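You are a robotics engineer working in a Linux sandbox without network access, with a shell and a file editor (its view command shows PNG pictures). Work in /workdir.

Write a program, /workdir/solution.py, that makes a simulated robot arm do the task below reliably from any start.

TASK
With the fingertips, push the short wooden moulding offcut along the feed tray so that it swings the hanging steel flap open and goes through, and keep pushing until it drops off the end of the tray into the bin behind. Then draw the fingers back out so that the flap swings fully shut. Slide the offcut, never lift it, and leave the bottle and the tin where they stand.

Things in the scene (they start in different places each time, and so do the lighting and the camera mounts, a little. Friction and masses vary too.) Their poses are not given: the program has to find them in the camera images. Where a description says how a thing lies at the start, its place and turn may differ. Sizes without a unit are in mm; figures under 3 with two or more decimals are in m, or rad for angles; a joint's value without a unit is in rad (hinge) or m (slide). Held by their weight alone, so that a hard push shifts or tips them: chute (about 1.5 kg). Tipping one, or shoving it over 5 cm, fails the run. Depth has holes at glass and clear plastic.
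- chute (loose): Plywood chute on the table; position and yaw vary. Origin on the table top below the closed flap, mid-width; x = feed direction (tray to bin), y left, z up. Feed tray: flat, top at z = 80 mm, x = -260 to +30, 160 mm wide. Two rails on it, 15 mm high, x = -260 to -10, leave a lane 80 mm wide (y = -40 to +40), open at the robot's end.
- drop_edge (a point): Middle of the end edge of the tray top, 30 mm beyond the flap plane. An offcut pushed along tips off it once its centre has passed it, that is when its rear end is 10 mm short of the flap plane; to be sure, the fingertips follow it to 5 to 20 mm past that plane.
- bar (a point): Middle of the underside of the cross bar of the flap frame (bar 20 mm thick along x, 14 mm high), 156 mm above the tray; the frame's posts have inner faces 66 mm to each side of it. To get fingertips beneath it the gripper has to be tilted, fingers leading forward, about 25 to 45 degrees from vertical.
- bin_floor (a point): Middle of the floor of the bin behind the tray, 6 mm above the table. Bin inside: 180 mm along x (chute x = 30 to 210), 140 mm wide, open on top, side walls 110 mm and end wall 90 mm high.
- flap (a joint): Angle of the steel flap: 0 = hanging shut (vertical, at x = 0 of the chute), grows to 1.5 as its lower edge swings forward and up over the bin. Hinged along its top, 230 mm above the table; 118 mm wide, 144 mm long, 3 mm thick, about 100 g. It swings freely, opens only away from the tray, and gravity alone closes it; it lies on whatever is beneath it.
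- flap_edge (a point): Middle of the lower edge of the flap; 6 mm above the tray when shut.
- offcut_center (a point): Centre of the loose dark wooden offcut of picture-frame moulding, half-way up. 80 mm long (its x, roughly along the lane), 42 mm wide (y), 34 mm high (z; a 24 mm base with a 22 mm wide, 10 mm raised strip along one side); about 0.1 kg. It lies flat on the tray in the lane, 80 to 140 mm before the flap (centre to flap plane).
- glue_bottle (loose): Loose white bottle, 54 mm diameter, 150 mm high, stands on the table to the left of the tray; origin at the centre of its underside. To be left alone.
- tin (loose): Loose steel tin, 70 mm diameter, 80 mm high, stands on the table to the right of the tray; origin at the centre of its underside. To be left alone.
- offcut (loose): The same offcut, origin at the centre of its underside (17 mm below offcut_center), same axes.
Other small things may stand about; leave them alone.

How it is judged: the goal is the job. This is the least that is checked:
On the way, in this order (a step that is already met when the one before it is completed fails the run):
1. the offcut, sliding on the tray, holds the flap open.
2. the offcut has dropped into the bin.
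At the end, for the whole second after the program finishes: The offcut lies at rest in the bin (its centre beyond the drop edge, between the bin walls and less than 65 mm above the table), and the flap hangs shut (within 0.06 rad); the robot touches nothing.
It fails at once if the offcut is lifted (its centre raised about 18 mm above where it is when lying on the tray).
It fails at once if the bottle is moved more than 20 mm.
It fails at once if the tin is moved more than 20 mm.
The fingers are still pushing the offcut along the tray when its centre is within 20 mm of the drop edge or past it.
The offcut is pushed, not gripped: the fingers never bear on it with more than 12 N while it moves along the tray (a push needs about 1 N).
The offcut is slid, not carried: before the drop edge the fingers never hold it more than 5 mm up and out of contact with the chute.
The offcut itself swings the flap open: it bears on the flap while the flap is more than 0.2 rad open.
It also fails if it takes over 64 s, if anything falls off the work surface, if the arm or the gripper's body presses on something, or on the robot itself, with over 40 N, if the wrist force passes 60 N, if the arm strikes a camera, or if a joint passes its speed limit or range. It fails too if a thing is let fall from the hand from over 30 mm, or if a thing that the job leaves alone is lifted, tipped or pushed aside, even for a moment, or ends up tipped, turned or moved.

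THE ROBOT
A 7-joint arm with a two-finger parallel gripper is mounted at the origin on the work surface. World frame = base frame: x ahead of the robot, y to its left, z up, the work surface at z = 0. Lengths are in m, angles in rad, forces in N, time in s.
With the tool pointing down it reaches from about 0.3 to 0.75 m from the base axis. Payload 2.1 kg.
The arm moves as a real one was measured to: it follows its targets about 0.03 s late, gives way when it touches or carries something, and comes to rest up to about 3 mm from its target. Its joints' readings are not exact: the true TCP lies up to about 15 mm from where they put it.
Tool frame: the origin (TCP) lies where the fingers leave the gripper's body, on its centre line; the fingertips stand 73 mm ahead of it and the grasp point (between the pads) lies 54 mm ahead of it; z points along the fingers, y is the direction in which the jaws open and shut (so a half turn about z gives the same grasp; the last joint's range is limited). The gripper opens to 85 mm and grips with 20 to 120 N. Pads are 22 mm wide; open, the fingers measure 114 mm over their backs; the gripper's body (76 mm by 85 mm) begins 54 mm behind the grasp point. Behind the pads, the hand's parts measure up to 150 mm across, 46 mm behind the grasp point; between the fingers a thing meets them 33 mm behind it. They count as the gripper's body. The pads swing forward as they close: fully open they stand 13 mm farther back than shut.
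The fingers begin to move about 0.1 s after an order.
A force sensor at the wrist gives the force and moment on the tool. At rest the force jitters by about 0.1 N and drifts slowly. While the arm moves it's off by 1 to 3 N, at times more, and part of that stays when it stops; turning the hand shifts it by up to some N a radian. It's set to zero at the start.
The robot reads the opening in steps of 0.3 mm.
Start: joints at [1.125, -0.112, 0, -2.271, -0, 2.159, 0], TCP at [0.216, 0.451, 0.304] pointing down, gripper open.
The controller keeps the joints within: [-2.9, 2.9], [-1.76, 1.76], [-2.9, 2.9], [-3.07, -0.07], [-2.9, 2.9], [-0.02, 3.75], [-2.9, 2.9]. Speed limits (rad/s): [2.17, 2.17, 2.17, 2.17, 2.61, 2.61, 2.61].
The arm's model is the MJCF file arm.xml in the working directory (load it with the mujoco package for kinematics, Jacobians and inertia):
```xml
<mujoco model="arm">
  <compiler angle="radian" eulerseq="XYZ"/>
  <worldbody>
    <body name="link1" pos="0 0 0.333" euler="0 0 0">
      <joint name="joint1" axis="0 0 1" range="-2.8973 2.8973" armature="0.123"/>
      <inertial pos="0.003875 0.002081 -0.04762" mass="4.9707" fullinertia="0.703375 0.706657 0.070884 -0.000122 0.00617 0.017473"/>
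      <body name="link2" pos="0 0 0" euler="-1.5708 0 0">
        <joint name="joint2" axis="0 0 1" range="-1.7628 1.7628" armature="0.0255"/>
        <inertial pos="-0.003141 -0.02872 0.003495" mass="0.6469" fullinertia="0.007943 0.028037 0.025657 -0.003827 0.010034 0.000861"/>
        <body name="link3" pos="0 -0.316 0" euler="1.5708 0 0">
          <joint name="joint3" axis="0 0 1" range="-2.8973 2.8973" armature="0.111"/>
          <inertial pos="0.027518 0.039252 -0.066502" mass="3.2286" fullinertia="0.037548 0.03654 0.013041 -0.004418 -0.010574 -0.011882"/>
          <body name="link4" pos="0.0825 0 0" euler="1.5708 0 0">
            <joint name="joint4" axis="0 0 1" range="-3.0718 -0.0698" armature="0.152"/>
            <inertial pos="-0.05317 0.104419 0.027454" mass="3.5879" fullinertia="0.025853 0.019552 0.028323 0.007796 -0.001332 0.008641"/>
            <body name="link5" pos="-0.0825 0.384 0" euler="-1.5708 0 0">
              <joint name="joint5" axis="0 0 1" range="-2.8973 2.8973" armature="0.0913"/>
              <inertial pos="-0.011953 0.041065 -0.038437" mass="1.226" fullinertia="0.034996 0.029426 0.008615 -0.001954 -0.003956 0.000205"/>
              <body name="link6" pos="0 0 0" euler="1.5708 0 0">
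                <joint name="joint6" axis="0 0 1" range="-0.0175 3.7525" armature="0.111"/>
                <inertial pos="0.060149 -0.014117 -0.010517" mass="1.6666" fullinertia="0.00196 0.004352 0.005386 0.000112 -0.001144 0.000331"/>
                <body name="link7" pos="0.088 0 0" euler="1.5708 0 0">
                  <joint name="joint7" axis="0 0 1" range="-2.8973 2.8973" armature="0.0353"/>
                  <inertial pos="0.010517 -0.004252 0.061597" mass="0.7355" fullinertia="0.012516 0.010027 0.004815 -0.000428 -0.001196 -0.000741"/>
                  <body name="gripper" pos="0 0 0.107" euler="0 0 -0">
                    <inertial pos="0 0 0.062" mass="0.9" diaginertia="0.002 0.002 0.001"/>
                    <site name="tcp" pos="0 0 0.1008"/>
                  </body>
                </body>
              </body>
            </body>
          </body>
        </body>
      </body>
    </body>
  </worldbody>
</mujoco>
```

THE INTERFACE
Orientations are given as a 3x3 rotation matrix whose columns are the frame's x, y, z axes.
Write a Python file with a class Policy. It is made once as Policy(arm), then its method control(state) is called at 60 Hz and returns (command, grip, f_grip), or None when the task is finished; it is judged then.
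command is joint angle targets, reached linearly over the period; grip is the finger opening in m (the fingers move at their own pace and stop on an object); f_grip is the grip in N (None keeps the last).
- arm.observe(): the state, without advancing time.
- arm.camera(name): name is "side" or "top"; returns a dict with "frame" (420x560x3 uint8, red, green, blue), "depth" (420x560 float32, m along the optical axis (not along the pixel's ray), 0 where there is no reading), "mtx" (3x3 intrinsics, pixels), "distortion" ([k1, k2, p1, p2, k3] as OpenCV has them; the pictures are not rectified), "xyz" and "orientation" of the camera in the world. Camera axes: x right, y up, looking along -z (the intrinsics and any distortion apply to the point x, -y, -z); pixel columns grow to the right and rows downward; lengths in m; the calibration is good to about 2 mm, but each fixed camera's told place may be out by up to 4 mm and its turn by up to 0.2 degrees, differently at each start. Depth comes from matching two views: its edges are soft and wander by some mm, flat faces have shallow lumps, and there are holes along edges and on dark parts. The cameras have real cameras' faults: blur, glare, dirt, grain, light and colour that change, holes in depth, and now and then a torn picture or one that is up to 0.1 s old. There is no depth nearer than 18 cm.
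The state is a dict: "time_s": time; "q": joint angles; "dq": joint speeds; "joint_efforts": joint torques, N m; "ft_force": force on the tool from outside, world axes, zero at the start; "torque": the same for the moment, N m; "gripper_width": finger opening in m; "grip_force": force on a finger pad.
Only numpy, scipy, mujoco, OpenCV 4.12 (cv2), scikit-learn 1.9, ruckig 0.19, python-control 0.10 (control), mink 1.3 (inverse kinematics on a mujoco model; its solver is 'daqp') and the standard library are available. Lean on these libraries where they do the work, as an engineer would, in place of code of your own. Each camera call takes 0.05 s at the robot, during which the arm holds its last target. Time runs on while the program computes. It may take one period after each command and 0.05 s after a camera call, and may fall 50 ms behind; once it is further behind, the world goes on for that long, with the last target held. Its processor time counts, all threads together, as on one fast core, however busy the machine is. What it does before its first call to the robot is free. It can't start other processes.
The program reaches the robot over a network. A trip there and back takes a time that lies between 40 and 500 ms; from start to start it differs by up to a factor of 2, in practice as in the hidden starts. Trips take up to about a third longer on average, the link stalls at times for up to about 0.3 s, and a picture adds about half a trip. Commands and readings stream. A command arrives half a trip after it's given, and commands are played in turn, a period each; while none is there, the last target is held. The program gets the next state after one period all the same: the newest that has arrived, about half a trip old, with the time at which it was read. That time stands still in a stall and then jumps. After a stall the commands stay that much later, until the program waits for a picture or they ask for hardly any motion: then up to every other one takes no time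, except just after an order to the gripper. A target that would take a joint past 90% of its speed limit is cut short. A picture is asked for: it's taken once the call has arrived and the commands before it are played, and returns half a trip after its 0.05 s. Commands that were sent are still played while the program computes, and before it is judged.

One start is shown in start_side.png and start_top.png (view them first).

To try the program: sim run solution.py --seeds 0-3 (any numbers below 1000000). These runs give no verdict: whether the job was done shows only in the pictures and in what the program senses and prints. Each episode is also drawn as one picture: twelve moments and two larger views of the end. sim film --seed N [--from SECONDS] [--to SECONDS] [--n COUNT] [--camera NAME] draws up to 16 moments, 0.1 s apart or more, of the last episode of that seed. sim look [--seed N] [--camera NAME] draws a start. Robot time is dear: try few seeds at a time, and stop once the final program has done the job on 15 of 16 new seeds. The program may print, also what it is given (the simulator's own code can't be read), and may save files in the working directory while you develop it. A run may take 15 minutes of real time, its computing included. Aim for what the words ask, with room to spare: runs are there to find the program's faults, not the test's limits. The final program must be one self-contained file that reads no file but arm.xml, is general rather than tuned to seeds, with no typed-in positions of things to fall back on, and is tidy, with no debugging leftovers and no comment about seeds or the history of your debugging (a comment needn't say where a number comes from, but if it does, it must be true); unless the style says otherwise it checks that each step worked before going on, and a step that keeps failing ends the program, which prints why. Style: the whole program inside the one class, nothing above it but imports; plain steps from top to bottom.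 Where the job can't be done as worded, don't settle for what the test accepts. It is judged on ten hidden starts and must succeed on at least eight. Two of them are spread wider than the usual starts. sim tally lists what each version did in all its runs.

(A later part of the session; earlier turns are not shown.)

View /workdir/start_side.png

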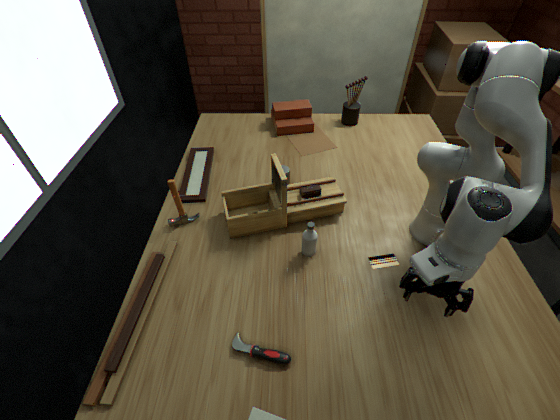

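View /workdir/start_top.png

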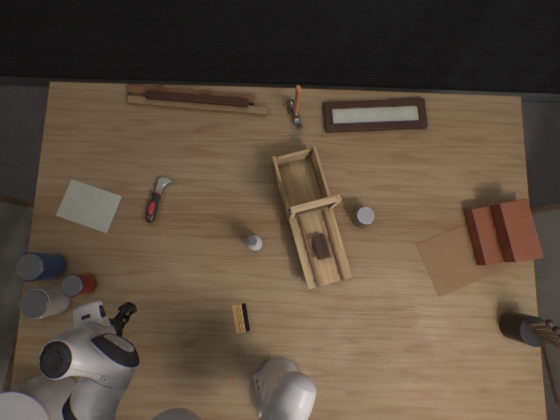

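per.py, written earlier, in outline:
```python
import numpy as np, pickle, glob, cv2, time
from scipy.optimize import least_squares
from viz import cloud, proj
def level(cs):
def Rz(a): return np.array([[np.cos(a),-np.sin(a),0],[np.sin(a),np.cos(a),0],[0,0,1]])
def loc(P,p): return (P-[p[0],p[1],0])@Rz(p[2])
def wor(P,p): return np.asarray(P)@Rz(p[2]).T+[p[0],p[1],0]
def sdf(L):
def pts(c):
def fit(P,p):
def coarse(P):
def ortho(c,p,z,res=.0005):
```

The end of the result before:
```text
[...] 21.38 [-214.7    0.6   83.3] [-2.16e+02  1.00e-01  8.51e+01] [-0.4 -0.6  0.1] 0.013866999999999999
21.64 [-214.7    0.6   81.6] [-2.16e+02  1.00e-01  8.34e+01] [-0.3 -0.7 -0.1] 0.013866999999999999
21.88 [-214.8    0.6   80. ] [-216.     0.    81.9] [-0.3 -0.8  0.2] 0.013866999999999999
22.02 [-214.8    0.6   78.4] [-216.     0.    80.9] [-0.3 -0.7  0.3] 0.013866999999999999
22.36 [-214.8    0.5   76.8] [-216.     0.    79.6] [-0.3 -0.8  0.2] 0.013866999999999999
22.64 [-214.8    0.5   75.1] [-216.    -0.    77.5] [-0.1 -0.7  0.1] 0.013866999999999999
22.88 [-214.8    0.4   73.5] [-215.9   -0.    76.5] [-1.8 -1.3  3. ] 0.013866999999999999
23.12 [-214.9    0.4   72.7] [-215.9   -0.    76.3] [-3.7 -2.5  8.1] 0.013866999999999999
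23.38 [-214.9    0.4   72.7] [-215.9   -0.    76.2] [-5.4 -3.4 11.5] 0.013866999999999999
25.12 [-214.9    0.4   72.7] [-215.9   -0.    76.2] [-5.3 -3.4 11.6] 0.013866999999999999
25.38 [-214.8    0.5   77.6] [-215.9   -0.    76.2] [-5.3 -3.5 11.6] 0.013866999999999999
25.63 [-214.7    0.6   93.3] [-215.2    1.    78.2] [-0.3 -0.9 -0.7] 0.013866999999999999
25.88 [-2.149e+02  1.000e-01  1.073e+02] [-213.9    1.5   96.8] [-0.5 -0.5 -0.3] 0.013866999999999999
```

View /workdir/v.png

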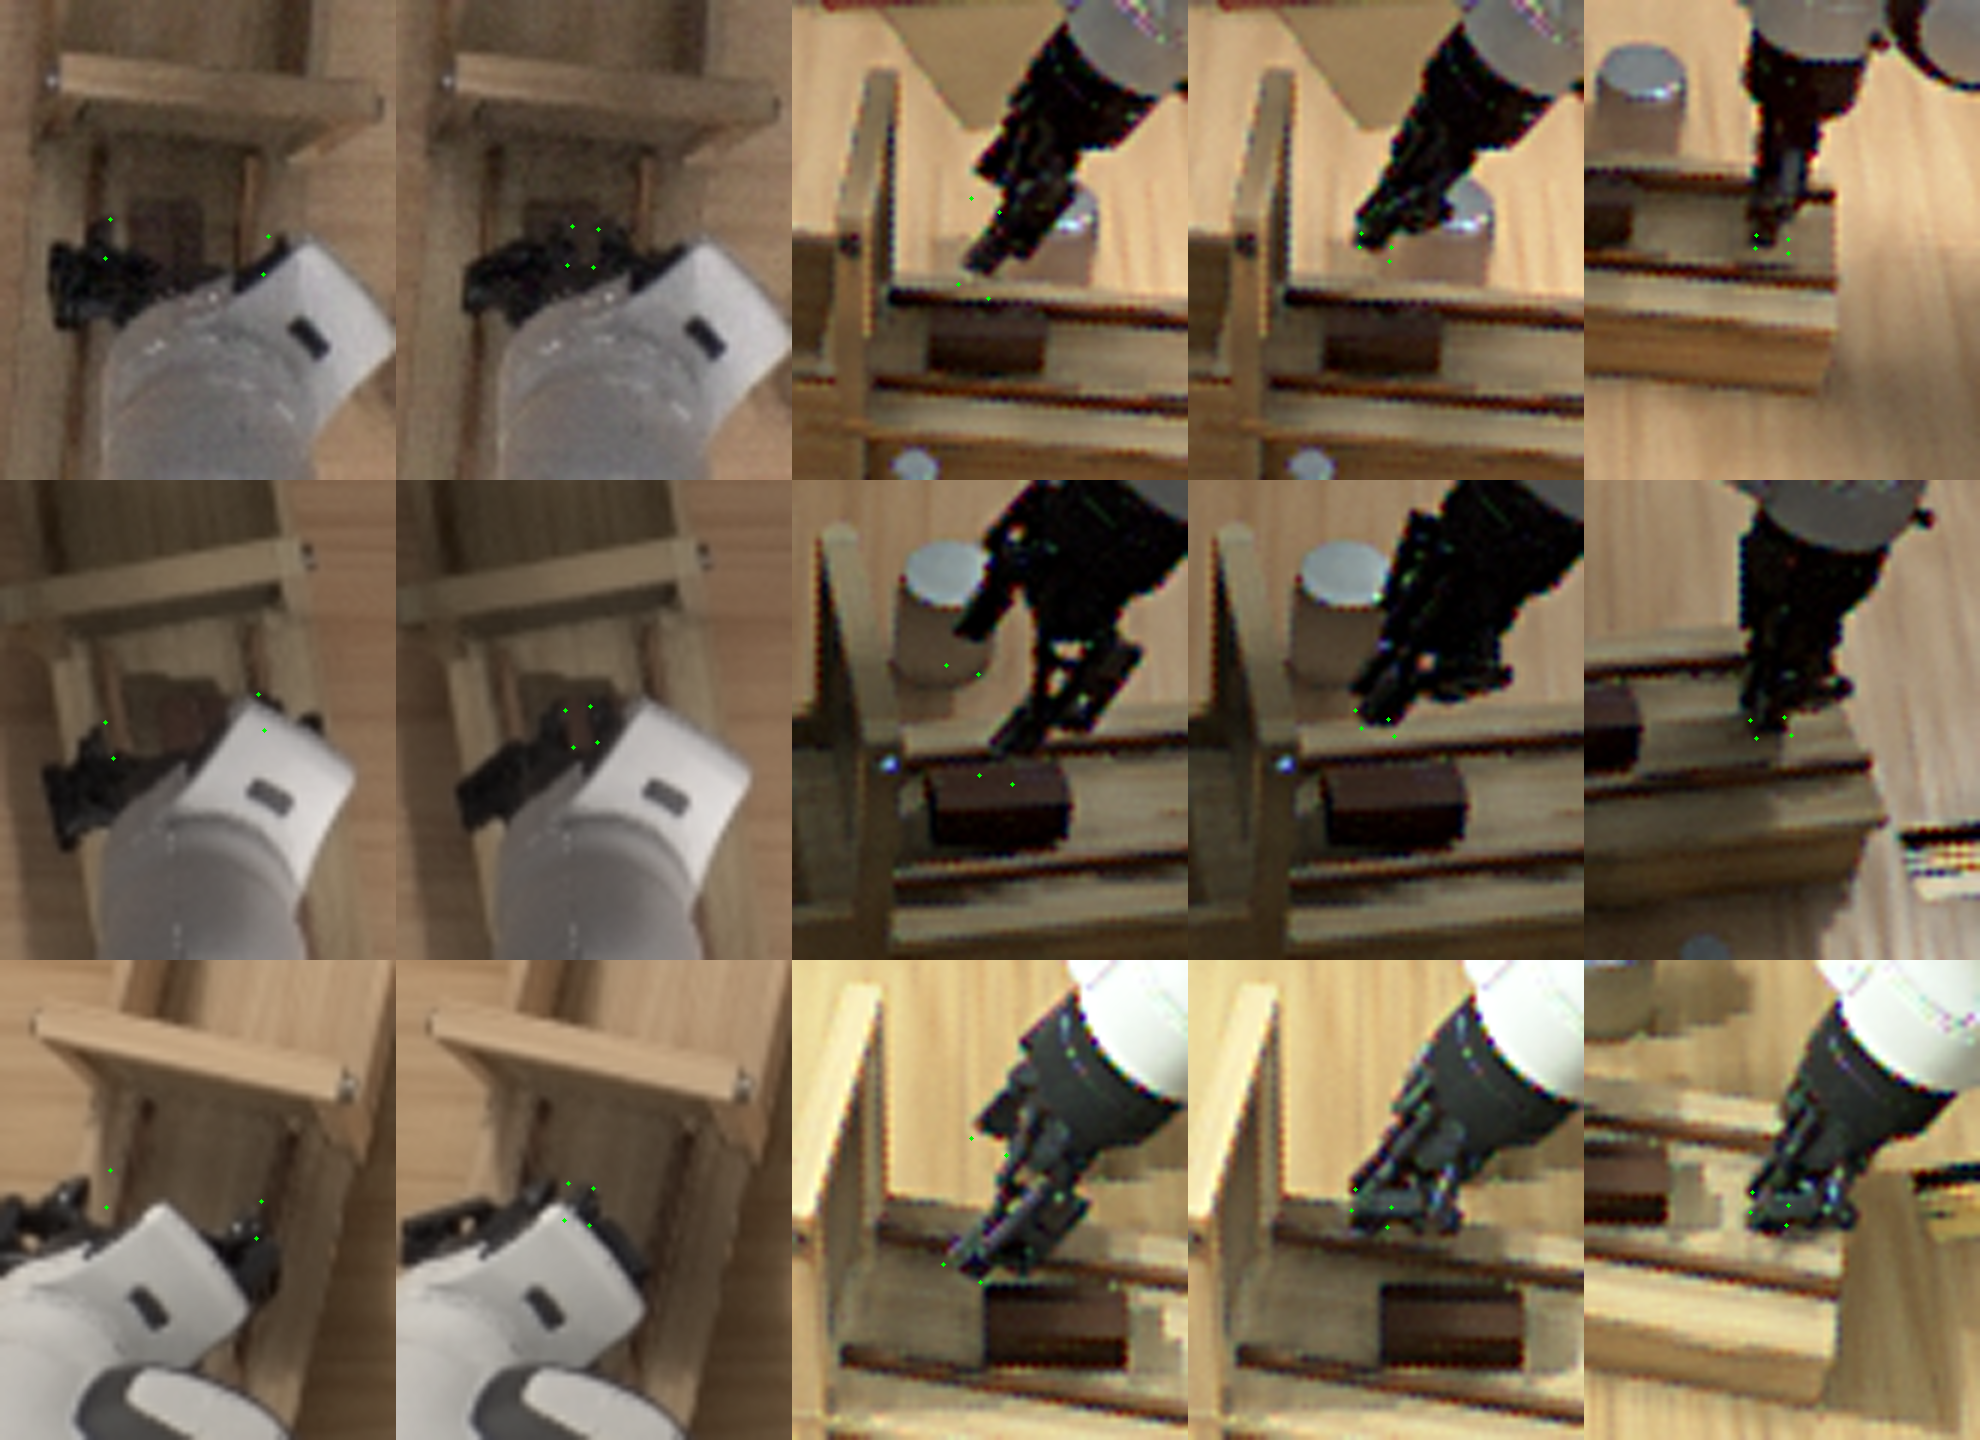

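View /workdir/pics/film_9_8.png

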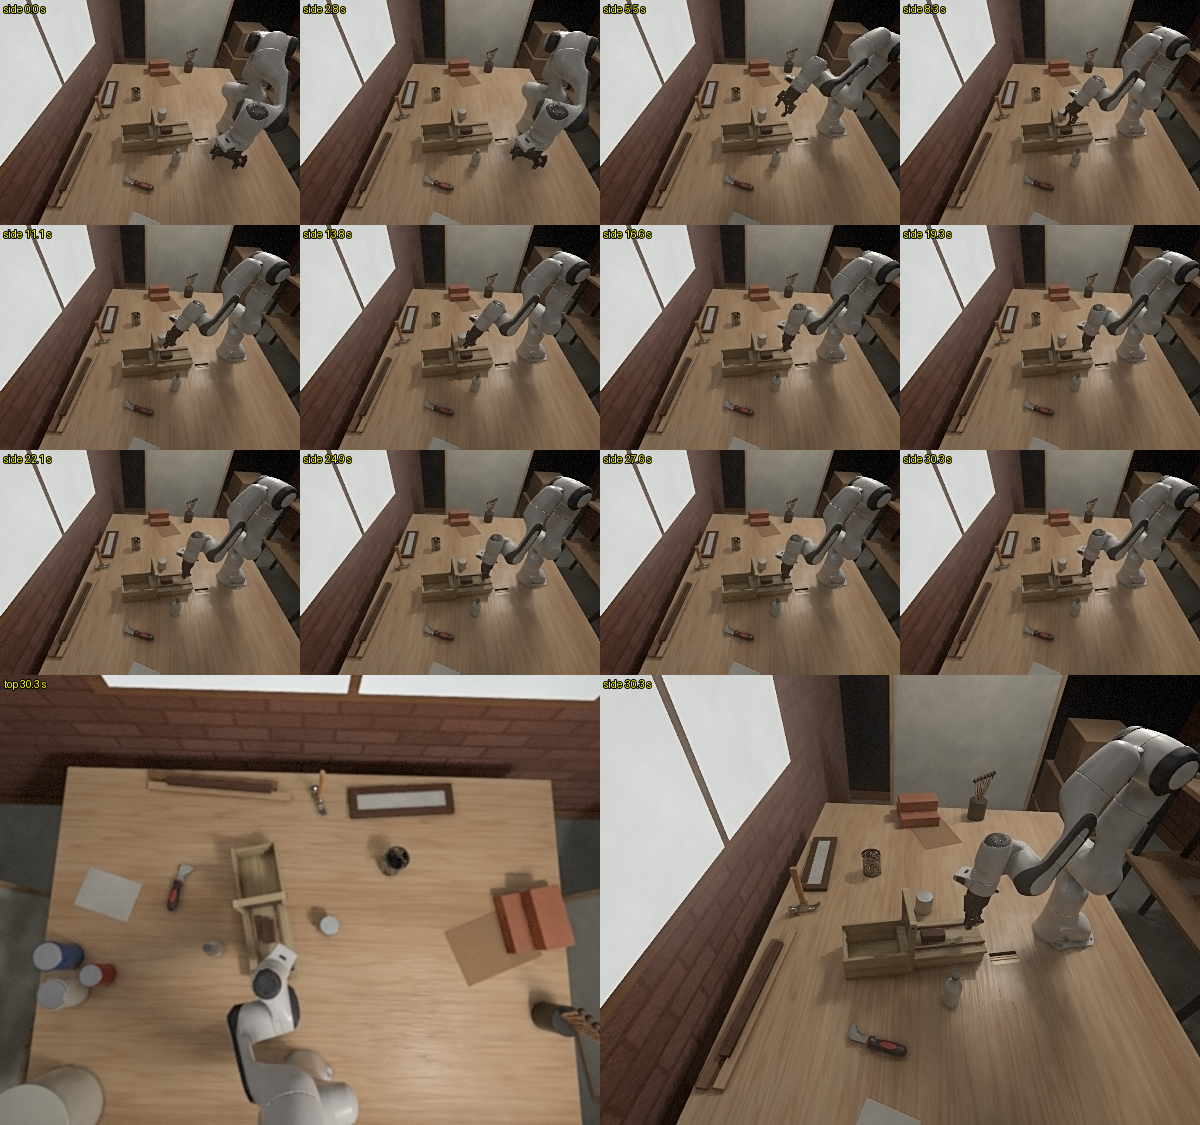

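```bash
cd /workdir; cat > solution.py <<'E'
import cv2
import mujoco
import numpy as np
import ruckig
from scipy.interpolate import CubicSpline
from scipy.linalg import block_diag
from scipy.ndimage import map_coordinates
from scipy.optimize import approx_fprime, least_squares, minimize
from sklearn.cluster import DBSCAN


class Policy:
    """Pushes the offcut through the flap into the bin; job() lists the steps.

    Positions are in the chute's frame (x along the feed, flap at x = 0) unless
    named otherwise. Steps that move the arm yield one joint target a period.
    """

    PERIOD = 1 / 60
    CAMERAS = ("top", "side")
    TRAY = 0.080            # height of the tray top
    FINGER = 0.073          # TCP to fingertips
    HALF_PAD = 0.011
    WIDE_OPEN = 0.085
    PUSH_OPENING = 0.010    # two fingertips a little apart keep the offcut square
    CLEARANCE = 0.006       # fingertips above the tray while pushing
    RUN_UP = 0.018          # fingertips behind the offcut before the push
    HOVER = 0.145           # fingertip height that clears the offcut and the rails
    PUSH_SPEED = 0.025
    TOUCH_FORCE = 2.5
    JAM_FORCE = 7.0
    LAST_RETRY = 42.0       # another push begun after this time would not finish

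    # The chute as boxes: x, y and z ranges.
    CHUTE = np.array([
        [-260, 30, -80, 80, 68, 80], [-250, 30, -65, 65, 0, 68],        # tray, base
        [-260, -10, 40, 50, 80, 95], [-260, -10, -50, -40, 80, 95],     # rails
        [-10, 10, 66, 84, 0, 250], [-10, 10, -84, -66, 0, 250],         # posts
        [-10, 10, -84, 84, 236, 250], [-1.5, 1.5, -59, 59, 86, 230],    # bar, flap
        [10, 220, 70, 80, 0, 110], [10, 220, -80, -70, 0, 110],         # bin sides
        [210, 220, -70, 70, 0, 90]]) / 1000                             # bin end

    # One open finger as round-ended links in the tool frame:
    # y and z of one end, y and z of the other, radius, half width along x.
    FINGER_LINKS = np.array([
        [46.7, 26, 46.7, 56, 4, 11], [51, 15, 51, 38, 6, 11],
        [50, 15, 68, 8, 6, 13], [13, -29, 50, 15, 6, 19],
        [62, -39, 68, 8, 6, 13], [31, -35, 62, -39, 6, 11]]) / 1000

    class StepFailed(Exception):
        """A step could not be done; the message says why."""

    def __init__(self, arm):
        cv2.setNumThreads(1)
        self.arm = arm
        self.model = mujoco.MjModel.from_xml_path("arm.xml")
        self.data = mujoco.MjData(self.model)
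        self.state = None
        self.target = None
        self.opening = self.WIDE_OPEN
        self.first_view = {}            # per camera: the scene before the arm moves
        self.chute = {}                 # per camera: the chute's world x, y and yaw
        self.hand_error = np.zeros(3)   # true fingertips minus what the joints say
        self.steps = self.job()

    def control(self, state):
        self.state = state
        if self.target is None:
            self.target = np.array(state["q"])
        try:
            self.target = next(self.steps)
        except StopIteration:
            return None
        except self.StepFailed as reason:
            print(f"Stopped: {reason}.")
            return None
        return self.target, self.opening, 20.0

    # ------------------------------------------------------------------ the job

    def job(self):
        self.find_chute()
        offcut = self.find_offcut(self.first_view["top"])
        yield from self.locate_hand(offcut)

        for past_flap in (0.011, 0.018):
            yield from self.reach_behind(offcut)
            yield from self.touch_tray()
            yield from self.push(offcut, past_flap)
            yield from self.withdraw()
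            view, fault = yield from self.inspect()
            if fault is None:
                print("Done: the offcut is in the bin and the flap hangs free.")
                return
            print(f"After the push, {fault}.")
            if self.state["time_s"] > self.LAST_RETRY:
                break
            offcut = self.find_offcut(view)
        raise self.StepFailed(fault)

    def find_chute(self):
        """Fit the chute in each camera separately, so that mounting errors cancel."""
        for _ in range(3):
            self.first_view = {name: self.look(name) for name in self.CAMERAS}
            top, side = (self.standing_points(self.first_view[n]) for n in self.CAMERAS)
            guess = self.guess_chute(top)
            if guess is None:
                continue
            self.chute["top"], top_fits = self.fit_chute(top, guess, fit_yaw=True)
            self.chute["side"], side_fits = self.fit_chute(side, self.chute["top"], fit_yaw=False)
            if top_fits and side_fits:
                return
        raise self.StepFailed("the cameras do not show the chute")

    def find_offcut(self, view):
        """Return the x, y and yaw of the offcut on the tray."""
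        for attempt in range(3):
            offcut = self.fit_offcut(self.look("top") if attempt else view)
            if offcut is not None:
                return offcut
        raise self.StepFailed("the top camera does not show the offcut on the tray")

    def locate_hand(self, offcut):
        """Show the open fingers to both cameras to learn where they really are.

        They are held beside the tray, against a light background, and turned a
        quarter turn so that the wrist does not hide them.
        """
        posture = self.plan_posture(offcut)
        for attempt, (x, y, z) in enumerate([(-0.12, -0.10, 0.22), (-0.16, -0.07, 0.27),
                                             (-0.13, 0.08, 0.29)]):
            path = self.plan([[x, y, 0.33], [x, y, z]], posture, tie=10)
            path[:, 6] = np.minimum(path[:, 6] + np.pi / 2, 2.7)
            if attempt == 0:
                yield from self.move_joints(path[0])
            yield from self.move_joints(path[1])
            yield from self.settle()
            error = self.measure_hand_error([self.look(name) for name in self.CAMERAS])
            if error is not None:
                self.hand_error = error
                return
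        raise self.StepFailed("the cameras do not agree on where the fingers are")

    def reach_behind(self, offcut):
        """Bring the nearly shut fingers down into the lane behind the offcut."""
        self.opening = self.PUSH_OPENING
        x, y, _ = self.push_line(offcut, 0.0)[0]
        height = max(self.toe(self.target)[2], self.HOVER)
        path = self.plan(np.linspace([x, y, self.TRAY + 0.012], [x, y, height], 5),
                         self.plan_posture(offcut), tie=30)[::-1]
        yield from self.move_joints(path[0])
        yield from self.settle()
        if not (yield from self.follow(path, 0.08, self.JAM_FORCE)):
            yield from self.move_toe([x, y, self.HOVER], 0.08)
            raise self.StepFailed("the fingers met something on the way into the lane")
        yield from self.settle()

    def touch_tray(self):
        """Feel for the tray top, which gives the fingertips' height exactly."""
        x, y, _ = self.toe(self.target)
        touched = not (yield from self.move_toe([x, y, self.TRAY - 0.012], 0.004, self.TOUCH_FORCE))
        if touched:
            self.hand_error[2] += self.TRAY - self.toe(self.state["q"])[2]
        yield from self.move_toe([x, y, self.TRAY + self.CLEARANCE], 0.03)
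        if not touched:
            raise self.StepFailed("the tray is not at the height where the cameras put it")
        yield from self.settle()

    def push(self, offcut, past_flap):
        """Push until the fingertips are past the flap plane; stop if anything jams."""
        path = self.plan(self.push_line(offcut, past_flap), self.target, tie=1000)
        if not (yield from self.follow(path, self.PUSH_SPEED, self.JAM_FORCE)):
            print("The push met too much resistance and was cut short.")
            return
        yield from self.wait(0.5)

    def withdraw(self):
        """Back out slowly, which lets the flap down gently, then rise out of the lane."""
        x, y, z = self.toe(self.target)
        yield from self.move_toe([x - 0.03, y, z + 0.003], 0.025)
        yield from self.move_toe([min(x - 0.04, -0.17), y, self.HOVER], 0.12)
        yield from self.settle()

    def inspect(self):
        """Return a top view and what it shows to be wrong, None if nothing."""
        for _ in range(2):
            view = self.look("top")
            fault = self.find_fault(view)
            if fault is None:
                break
            yield from self.wait(0.3)
        return view, fault

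    # ------------------------------------------------------------------- seeing

    def look(self, name):
        """The median of three pictures, with a world point for each depth reading."""
        shots = [self.arm.camera(name) for _ in range(3)]
        view = dict(shots[0], name=name)
        view["frame"] = np.median([s["frame"] for s in shots], axis=0).astype(np.float32)
        depths = np.sort([s["depth"] for s in shots], axis=0)
        depth = np.where(depths[1] > 0, depths[1], depths[2])

        rows, cols = np.nonzero(depth)
        depth = depth[rows, cols]
        pixels = np.column_stack([cols, rows]).astype(float)
        flat = cv2.undistortPoints(pixels[:, None], view["mtx"], view["distortion"])[:, 0]
        rays = np.column_stack([flat[:, 0], -flat[:, 1], -np.ones(len(flat))]) @ view["orientation"].T
        points = view["xyz"] + rays * depth[:, None]

        # Take out the bias in inverse depth that keeps the table from lying at z = 0.
        table = (abs(points[:, 2]) < 0.04) & self.in_workspace(points, 0.8)
        bias = -rays[table, 2] / view["xyz"][2] - 1 / depth[table]
        fitted = np.median(bias)
        for tolerance in (0.008, 0.005, 0.005):
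            keep = abs(bias - fitted) < tolerance
            slope = np.linalg.lstsq(rays[table][keep], bias[keep], rcond=None)[0]
            fitted = rays[table] @ slope
        view["points"] = view["xyz"] + rays / (1 / depth + rays @ slope)[:, None]
        return view

    @staticmethod
    def in_workspace(world_points, reach):
        radius = np.hypot(world_points[:, 0], world_points[:, 1])
        return (world_points[:, 0] > 0.18) & (radius < reach)

    def standing_points(self, view):
        """World points of things that stand on the table, up to the chute's height."""
        points = view["points"]
        return points[(points[:, 2] > 0.03) & (points[:, 2] < 0.27) & self.in_workspace(points, 1.05)]

    def guess_chute(self, points):
        """Try every tall thing as the flap frame, at every yaw; keep the best match."""
        tall = points[points[:, 2] > 0.2, :2]
        if len(tall) == 0:
            return None
        labels = DBSCAN(eps=0.025, min_samples=10).fit_predict(tall)
        guesses = [np.append(np.median(tall[labels == label], axis=0), yaw)
                   for label in range(labels.max() + 1) for yaw in np.arange(-1.5, 1.5, 0.06)]
        return max(guesses, default=None,
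                   key=lambda pose: np.sum(abs(self.chute_distance(points[::15], pose)) < 0.01))

    def fit_chute(self, points, pose, fit_yaw):
        """Refine the chute's pose; also say whether the points bear it out."""
        free = 3 if fit_yaw else 2
        for band in (0.03, 0.02):
            near = points[abs(self.chute_distance(points, pose)) < band]
            if len(near) < 1500:
                return pose, False
            fit = least_squares(lambda p: self.chute_distance(near[::2], np.append(p, pose[free:])),
                                pose[:free], loss="soft_l1", f_scale=0.003, ftol=1e-5)
            pose = np.append(fit.x, pose[free:])
        return pose, np.median(abs(fit.fun)) < 0.005

    def chute_distance(self, world_points, pose):
        """Signed distance of each point from the surface of a chute at this pose."""
        points = self.to_chute(world_points, pose)[:, None]
        gaps = np.maximum(self.CHUTE[:, 0::2] - points, points - self.CHUTE[:, 1::2])
        outside = np.linalg.norm(np.maximum(gaps, 0), axis=2)
        return (outside + np.minimum(gaps.max(axis=2), 0)).min(axis=1)

    def fit_offcut(self, view):
        """Find the 80 x 42 mm outline in the lane that is darker inside than outside."""
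        along, across = np.linspace(-0.035, 0.035, 12), np.linspace(-0.016, 0.016, 12)
        ones = np.ones(12)
        outlines = np.array([
            [np.column_stack([x, y, ones * (self.TRAY + 0.027)])
             for sign in (1, -1)
             for x, y in ((along, sign * ones * (0.021 + grow)), (sign * ones * (0.040 + grow), across))]
            for grow in (0.003, -0.003)])
        brightness = np.log(view["frame"][..., 1] + 5)

        def misfit(pose):
            pixels = self.project(view, self.from_chute(outlines.reshape(-1, 3), pose))
            outer, inner = map_coordinates(brightness, pixels.T[::-1], order=1).reshape(2, -1)
            return -np.mean(np.tanh(2 * (outer - inner)))

        guesses = [(x, y, yaw) for x in np.arange(-0.19, 0.0, 0.006)
                   for y in np.arange(-0.02, 0.021, 0.005) for yaw in np.arange(-0.36, 0.37, 0.12)]
        fit = min((minimize(misfit, guess, method="Nelder-Mead",
                            options={"initial_simplex": guess + np.eye(4, 3) * [0.004, 0.004, 0.08]})
                   for guess in sorted(guesses, key=misfit)[:5]), key=lambda result: result.fun)

        # Unlike a shadow, the offcut stands above the tray wherever it has depth readings.
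        points = self.to_chute(self.to_chute(view["points"], self.chute["top"]), fit.x)
        heights = points[(abs(points[:, 0]) < 0.03) & (abs(points[:, 1]) < 0.014), 2]
        is_flat = len(heights) > 20 and np.median(heights) < self.TRAY + 0.012
        return None if is_flat or fit.fun > -0.25 else fit.x

    def measure_hand_error(self, views):
        """Triangulate how far the fingers are from where the joints put them."""
        tcp, axes = self.tool(self.state["q"])
        slopes, shifts = [], []
        for view in views:
            # From above only the leading finger shows.
            sides = (-1,) if view["name"] == "top" else (-1, 1)
            shift, match = self.match_fingers(view, tcp, axes, sides)
            if match < 0.6:
                return None
            centre = tcp + axes @ [0, 0.05 * np.mean(sides), 0.02]
            slopes.append(approx_fprime(centre, lambda point: self.project(view, [point])[0], 1e-4))
            shifts.append(shift)
        error, misfit = np.linalg.lstsq(np.vstack(slopes), np.concatenate(shifts), rcond=None)[:2]
        return error if misfit[0] < 1.5 ** 2 and np.linalg.norm(error) < 0.03 else None

    def match_fingers(self, view, tcp, axes, sides):
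        """Slide the hand's expected silhouette over what has darkened in the picture.

        Returns the best shift in pixels and its correlation.
        """
        zoom, half, search = 4, 48, 11
        corner = np.round(self.project(view, [tcp])[0]) - half
        size = 2 * half * zoom

        def draw(image, tool_points):
            pixels = (self.project(view, tcp + np.array(tool_points) @ axes.T) - corner + 0.5) * zoom - 0.5
            cv2.fillConvexPoly(image, cv2.convexHull(np.round(pixels).astype(np.int32)), 1.0)

        def red_window(frame):
            window = cv2.getRectSubPix(frame[..., 0], (2 * half, 2 * half), tuple(corner + half - 0.5))
            return cv2.resize(window, (size, size)) + 5

        circle = [(np.cos(a), np.sin(a)) for a in np.linspace(0, 2 * np.pi, 16, endpoint=False)]
        silhouette, fingers = np.zeros((2, size, size), np.float32)
        draw(silhouette, [(0.036 * c, 0.040 * s, z) for c, s in circle for z in (-0.1, -0.025)])
        for side in (-1, 1):
            for y0, z0, y1, z1, radius, width in self.FINGER_LINKS:
                link = [(x, side * y + radius * c, z + radius * s)
                        for x in (-width, width) for y, z in ((y0, z0), (y1, z1)) for c, s in circle]
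                draw(silhouette, link)
                if side in sides and z0 > 0:
                    draw(fingers, link)
        near_fingers = cv2.dilate(fingers, cv2.getStructuringElement(cv2.MORPH_ELLIPSE, (8 * zoom + 1,) * 2))
        silhouette = cv2.GaussianBlur(silhouette, (0, 0), 0.6 * zoom)

        before = self.first_view[view["name"]]["frame"]
        gain = np.median((view["frame"][::4, ::4, 0] + 5) / (before[::4, ::4, 0] + 5))
        darkening = -np.clip(red_window(view["frame"]) / red_window(before) / gain, 0.25, 0.8)
        inner = np.s_[search * zoom:-search * zoom, search * zoom:-search * zoom]
        scores = cv2.matchTemplate(darkening, silhouette[inner], cv2.TM_CCOEFF_NORMED, mask=near_fingers[inner])
        _, match, _, place = cv2.minMaxLoc(np.where(abs(scores) <= 1, scores, 0))
        return np.array(place) / zoom - search, match

    def find_fault(self, view):
        """Compare a top view with the first one; say what shows the job is not done."""
        def count(seen, low, high):
            points = self.to_chute(seen["points"], self.chute["top"])
            return np.sum(np.all((points > low) & (points < high), axis=1))

        def gained(low, high):
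            return count(view, low, high) - count(self.first_view["top"], low, high)

        if gained([0.035, -0.05, 0.11], [0.15, 0.05, 0.22]) > 100:
            return "the flap is still open"
        if gained([0.045, -0.055, 0.022], [0.195, 0.055, 0.10]) < 40:
            return "the offcut is not seen in the bin"
        return None

    def project(self, view, points):
        """Pixel columns and rows of chute-frame points."""
        world = self.from_chute(points, self.chute[view["name"]])
        seen = (world - view["xyz"]) @ view["orientation"] * [1, -1, -1]
        return cv2.projectPoints(seen, np.zeros(3), np.zeros(3), view["mtx"], view["distortion"])[0][:, 0]

    # ----------------------------------------------------------------- geometry

    @staticmethod
    def turn(yaw):
        c, s = np.cos(yaw), np.sin(yaw)
        return np.array([[c, -s, 0], [s, c, 0], [0, 0, 1]])

    def to_chute(self, points, pose):
        return (np.asarray(points) - [pose[0], pose[1], 0]) @ self.turn(pose[2])

    def from_chute(self, points, pose):
        return np.asarray(points) @ self.turn(pose[2]).T + [pose[0], pose[1], 0]

    def tool(self, q):
        """The TCP, corrected by the measured hand error, and the tool's axes."""
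        self.data.qpos[:] = q
        mujoco.mj_kinematics(self.model, self.data)
        site, pose = self.data.site("tcp"), self.chute["top"]
        return self.to_chute(site.xpos, pose) + self.hand_error, self.turn(pose[2]).T @ site.xmat.reshape(3, 3)

    def toe(self, q):
        """The x and y of the fingertips' leading edge and the z of their lowest edge."""
        tcp, axes = self.tool(q)
        edge = [axes[0, 0], axes[1, 0], -np.hypot(axes[2, 0], 0.03)]
        return tcp + self.FINGER * axes[:, 2] + self.HALF_PAD * np.array(edge)

    def push_line(self, offcut, past_flap):
        """Toe positions from behind the offcut to the flap, easing to mid-lane."""
        x, y, yaw = offcut
        rear = x - 0.040 * np.cos(yaw) - 0.021 * abs(np.sin(yaw))
        # Aiming between the rear face's middle and the centre turns the offcut square.
        aim = np.clip(y - 0.020 * np.sin(yaw), -0.017, 0.017)
        share = np.linspace(0, 1, 10)
        return np.column_stack([np.linspace(rear - self.RUN_UP, past_flap, len(share)),
                                aim * (1 - 0.6 * share ** 2 * (3 - 2 * share)),
                                np.full(len(share), self.TRAY + self.CLEARANCE)])

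    def plan_posture(self, offcut):
        """The joint angles to begin the push with so that all of it runs smoothly."""
        x, y, yaw = self.chute["top"]
        bearing = np.arctan2(y, x)
        elbow_up = np.array([bearing, 0, 0, -2.5, 0, 2.8, bearing - yaw])
        return self.plan(self.push_line(offcut, 0.02), elbow_up, tie=0)[0]

    def plan(self, toes, start, tie):
        """Joint angles for a row of toe positions, the first held near start by tie.

        The row is solved as a whole, because the wrist works close to a singularity
        where separate solutions jump. The hand faces along the lane. Its tilt is
        firm near the flap, to pass under the bar, and yields to the joint limits
        nearer the robot.
        """
        toes = np.asarray(toes)
        count = len(toes)
        low, high = self.model.jnt_range.T + [[0.16], [-0.16]]

        def errors(q, toe):
            axes = self.tool(q)[1]
            tilt = np.radians(np.interp(toe[0], [-0.21, -0.02], [18, 36]))
            firmness = np.interp(toe[0], [-0.12, -0.03], [8, 40])
            return np.concatenate([
                1000 * (self.toe(q) - toe),
                [60 * axes[0, 1], 25 * axes[2, 1], firmness * (np.arctan2(axes[0, 2], -axes[2, 2]) - tilt)],
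                1.5 * q[[2, 4]], 50 * (q - np.clip(q, low, high))])

        smooth = np.kron(np.diff(np.eye(count), axis=0), np.diag([20, 4, 20, 4, 20, 7, 12]))
        first = tie * np.eye(7, 7 * count)
        guess = np.tile(start, count)

        def residuals(x):
            each = [errors(q, toe) for q, toe in zip(x.reshape(-1, 7), toes)]
            return np.concatenate(each + [smooth @ x, first @ (x - guess)])

        def jacobian(x):
            each = [approx_fprime(q, errors, 1e-6, toe) for q, toe in zip(x.reshape(-1, 7), toes)]
            return np.vstack([block_diag(*each), smooth, first])

        path = least_squares(residuals, guess, jacobian, method="lm", ftol=1e-5, max_nfev=100).x.reshape(-1, 7)
        miss = max(np.linalg.norm(self.toe(q) - toe) for q, toe in zip(path, toes))
        if miss > 0.003 or np.abs(path - np.clip(path, low, high)).max() > 0.12:
            raise self.StepFailed("the lane is out of the arm's reach")
        return path

    # ------------------------------------------------------------------- moving

    def profile(self, length, speed, acceleration):
        """Yield the distance covered, period by period, in a jerk-limited move."""
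        request = ruckig.InputParameter(1)
        request.current_position, request.target_position = [0.0], [length]
        request.max_velocity, request.max_acceleration = [speed], [acceleration]
        request.max_jerk = [8 * acceleration]
        trajectory = ruckig.Trajectory(1)
        ruckig.Ruckig(1).calculate(request, trajectory)
        for step in range(1, int(trajectory.duration / self.PERIOD) + 2):
            yield trajectory.at_time(min(step * self.PERIOD, trajectory.duration))[0][0]

    def move_joints(self, goal):
        start = self.target
        length = max(np.abs(goal - start).max(), 1e-6)
        for covered in self.profile(length, 0.9, 1.5):
            yield start + (goal - start) * covered / length

    def move_toe(self, goal, speed, force_limit=np.inf):
        """Move the toe in a straight line; returns as follow() does."""
        path = self.plan(np.linspace(self.toe(self.target), goal, 5), self.target, tie=1000)
        return (yield from self.follow(path, speed, force_limit))

    def follow(self, path, speed, force_limit):
        """Run a joint path at a toe speed. False if a change in force stopped it."""
        path = np.vstack([self.target, path[1:]])
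        toe_steps = np.linalg.norm(np.diff([self.toe(q) for q in path], axis=0), axis=1)
        joint_steps = np.abs(np.diff(path, axis=0)).max(axis=1)
        times = np.append(0, np.cumsum(np.maximum(toe_steps / speed, joint_steps / 0.6) + 1e-4))
        curve = CubicSpline(times, path)
        unloaded = np.array(self.state["ft_force"])
        for time in self.profile(times[-1], 1.0, 4.0):
            yield curve(time)
            if np.linalg.norm(self.state["ft_force"] - unloaded) > force_limit:
                return False
        return True

    def wait(self, seconds):
        for _ in range(round(seconds / self.PERIOD)):
            yield self.target

    def settle(self):
        """Wait until the readings show the arm and the fingers at rest on their targets."""
        still_since = None
        for _ in range(round(4.0 / self.PERIOD)):
            yield self.target
            state = self.state
            if (np.abs(state["q"] - self.target).max() > 0.02 or np.abs(state["dq"]).max() > 0.02
                    or abs(state["gripper_width"] - self.opening) > 0.003):
                still_since = None
            elif still_since is None:
                still_since = state["time_s"]
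            elif state["time_s"] - still_since > 0.25:
                return
        raise self.StepFailed("the arm does not come to rest at its target")
E
cat > t3.py <<'E'
import pickle,glob,time,numpy as np,cv2
from solution import Policy
class Arm:
    def __init__(s,o): s.o=o; s.i=0
    def camera(s,n): s.i+=1; return s.o[n][s.i%3]
ims=[]
for f in sorted(glob.glob('data/[ce]*.pkl')):
    o=pickle.load(open(f,'rb')); o=o if isinstance(o,dict) else o[1]
    P=Policy(Arm(o)); t=time.process_time(); P.find_chute(); t1=time.process_time(); v=P.first_view['top']; oc=P.find_offcut(v); t2=time.process_time(); q=P.plan_posture(oc)
    print(P.chute['top'].round(4),(P.chute['side']-P.chute['top']).round(4),oc.round(4),q.round(2),round(t1-t,2),round(t2-t1,2),round(time.process_time()-t2,2))
    px=P.project(v,P.from_chute([[.04,.021,.107],[.04,-.021,.107],[-.04,-.021,.107],[-.04,.021,.107]],oc)); u,w=px.mean(0).astype(int)-25
    im=cv2.resize(v['frame'][w:w+50,u:u+50,::-1].astype(np.uint8),None,fx=6,fy=6,interpolation=2)
    cv2.polylines(im,[((px-[u,w]+.5)*6).astype(np.int32)],True,(0,255,0)); ims.append(im)
cv2.imwrite('v.png',np.vstack([np.hstack(ims[:4]),np.hstack(ims[4:8])]))
E
python t3.py
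```

View /workdir/v.png

```text
[ 0.5947 -0.2024  0.0491] [-0.0017  0.0043  0.    ] [-0.1658  0.0017  0.0084] [-1.3  -0.18  0.82 -2.78  0.64  2.77 -1.11] 1.51 0.23 0.37
[0.5789 0.1154 0.3351] [ 0.0017 -0.0046  0.    ] [-0.1217  0.0033 -0.0469] [ 0.27 -0.2  -0.19 -2.93 -0.32  2.98  0.05] 1.48 0.23 0.36
[ 0.6077 -0.1092 -0.317 ] [0.0015 0.0055 0.    ] [-0.0908  0.0097  0.0687] [ 0.21  0.03 -0.13 -2.9   0.53  3.47 -0.14] 1.74 0.2 0.39
[ 0.595   0.0304 -0.277 ] [ 0.0004 -0.0007  0.    ] [-1.012e-01  1.000e-04 -1.798e-01] [ 1.17 -0.16 -1.06 -2.74 -0.74  2.81  1.07] 1.53 0.22 0.47
[ 0.6117  0.2074 -0.133 ] [ 0.0028 -0.0016  0.    ] [-0.136  -0.0028 -0.226 ] [ 1.35 -0.01 -0.82 -2.66 -0.53  2.82  1.16] 1.43 0.21 0.45
[ 0.5582 -0.1353 -0.0926] [0.0025 0.0015 0.    ] [-0.0777  0.002   0.0971] [-0.39 -0.08 -0.11 -2.94 -0.68  3.33  0.28] 1.38 0.21 0.28
[0.5548 0.1501 0.2157] [-0.0005 -0.0035  0.    ] [-0.087   0.0029 -0.0869] [ 0.25 -0.15  0.08 -2.92  0.17  3.08 -0.05] 1.57 0.23 0.2
[ 0.5731  0.1749 -0.1691] [0.0024 0.0022 0.    ] [-0.1216  0.0077  0.1595] [ 0.68 -0.09 -0.19 -2.76 -1.21  2.85  1.8 ] 1.46 0.22 0.34
```

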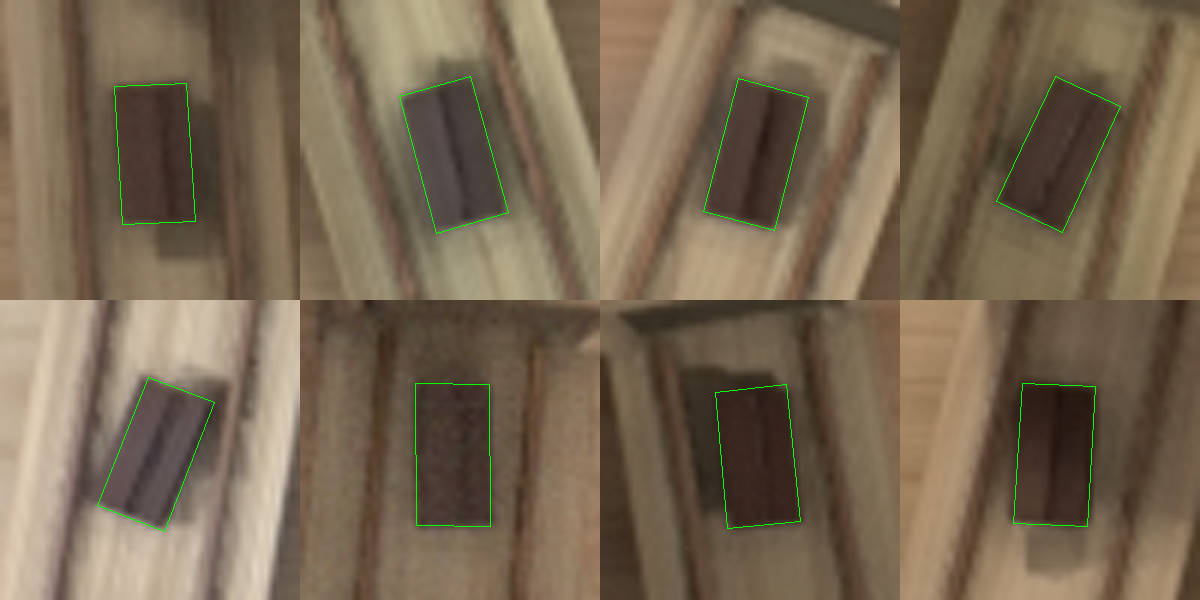

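```bash
cd /workdir; python - <<'E'
s=open('solution.py').read()
s=s.replace("""        [-260, 30, -80, 80, 68, 80], [-250, 30, -65, 65, 0, 68],        # tray, base
""","""        [-260, 30, -80, 80, 0, 80],                                     # tray
""")
a=s.index("            top, side = (self.standing_points"); b=s.index('        raise self.StepFailed("the cameras do not show the chute")')
s=s[:a]+'''            pose = self.guess_chute(self.first_view["top"])
            for name in self.CAMERAS:
                if pose is not None:
                    self.chute[name] = pose = self.fit_chute(self.first_view[name], pose)
            if pose is not None:
                return
'''+s[b:]
s=s.replace('''    def guess_chute(self, points):
        """Try every tall thing as the flap frame, at every yaw; keep the best match."""
''','''    def guess_chute(self, view):
        """Try every tall thing as the flap frame, at every yaw; keep the best match."""
        points = self.standing_points(view)
''')
a=s.index("    def fit_chute"); b=s.index("    def chute_distance")
s=s[:a]+'''    def fit_chute(self, view, pose):
        """Refine the chute's pose; None if the depth readings do not bear it out."""
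        points = self.standing_points(view)[::3]
        for band in (0.03, 0.02):
            near = points[abs(self.chute_distance(points, pose)) < band]
            if len(near) < 400:
                return None
            fit = least_squares(lambda p: self.chute_distance(near, p), pose,
                                loss="soft_l1", f_scale=0.003, ftol=1e-5)
            pose = fit.x
        return self.align_rails(view, pose) if np.median(abs(fit.fun)) < 0.006 else None

    def align_rails(self, view, pose):
        """Shift and turn a chute pose onto the reddish rails, which are sharper than depth."""
        frame = np.log(view["frame"] + 20)
        redness = cv2.GaussianBlur(frame[..., 0] - 1.2 * frame[..., 1], (0, 0), 0.7)
        lines = np.array([(x, y + beside, self.TRAY + 0.008) for beside in (0, -0.015, 0.015)
                          for y in (-0.045, 0.045) for x in np.linspace(-0.25, -0.04, 50)])

        def moved(change):
            return np.append(self.from_chute([0, change[0], 0], pose)[:2], pose[2] + change[1])

        def misfit(change):
            pixels = self.project(view, lines, moved(change))
            rail, left, right = map_coordinates(redness, pixels.T[::-1], order=1).reshape(3, -1)
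            return np.mean(np.tanh(5 * (left - rail)) + np.tanh(5 * (right - rail)))

        return moved(brute(misfit, [(-0.015, 0.015), (-0.06, 0.06)], Ns=11))

'''+s[b:]
s=s.replace("approx_fprime, least_squares","approx_fprime, brute, least_squares")
s=s.replace('''    def project(self, view, points):
        """Pixel columns and rows of chute-frame points."""
        world = self.from_chute(points, self.chute[view["name"]])''','''    def project(self, view, points, pose=None):
        """Pixel columns and rows of chute-frame points."""
        world = self.from_chute(points, self.chute[view["name"]] if pose is None else pose)''')
open('solution.py','w').write(s)
E
cat >> t3.py <<'E'
from per import ortho
ims=[]
for f in sorted(glob.glob('data/[ce]*.pkl')):
    o=pickle.load(open(f,'rb')); o=o if isinstance(o,dict) else o[1]
    P=Policy(Arm(o));P.find_chute()
    ims.append(np.hstack([ortho(P.first_view[n],P.chute[n],.088,.0009) for n in P.CAMERAS]))
cv2.imwrite('v.png',np.vstack(ims[:6]).clip(0,255).astype(np.uint8))
E
python t3.py
```

View /workdir/v.png

```text
[ 0.5953 -0.201   0.0695] [-0.0016  0.0061  0.0024] [-0.1665  0.0038 -0.012 ] [-1.31 -0.18  0.83 -2.78  0.67  2.76 -1.16] 1.19 0.2 0.44
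[0.5798 0.1173 0.3098] [-0.0016 -0.0004  0.0121] [-0.1233 -0.0013 -0.0218] [ 0.24 -0.2  -0.14 -2.92 -0.24  2.97  0.01] 1.3 0.24 0.32
[ 0.6094 -0.108  -0.3399] [0.0031 0.0084 0.0132] [-0.0922  0.0059  0.0916] [ 0.27  0.04 -0.16 -2.89  0.59  3.49 -0.15] 1.28 0.19 0.38
[ 0.5981  0.0327 -0.2872] [ 0.0008  0.0021 -0.0075] [-0.1035 -0.0042 -0.1696] [ 1.17 -0.16 -1.05 -2.74 -0.74  2.81  1.08] 1.25 0.21 0.48
[ 0.6138  0.205  -0.1454] [ 0.0024  0.0053 -0.0044] [-0.1384 -0.0024 -0.2135] [ 1.35 -0.01 -0.82 -2.65 -0.53  2.81  1.17] 1.34 0.22 0.44
[ 0.5596 -0.1332 -0.0792] [ 0.0026  0.0023 -0.0108] [-0.0789  0.0008  0.0838] [-0.42 -0.07 -0.1  -2.94 -0.73  3.36  0.3 ] 1.2 0.23 0.29
[0.5549 0.1549 0.2004] [-0.0022 -0.0011  0.008 ] [-0.088  -0.0032 -0.0715] [ 0.25 -0.15  0.09 -2.92  0.23  3.09 -0.08] 1.28 0.27 0.2
[ 0.5755  0.1765 -0.1841] [ 0.002   0.0053 -0.0034] [-0.1237  0.0038  0.1745] [ 0.7  -0.09 -0.21 -2.75 -1.19  2.84  1.8 ] 1.26 0.23 0.26
```

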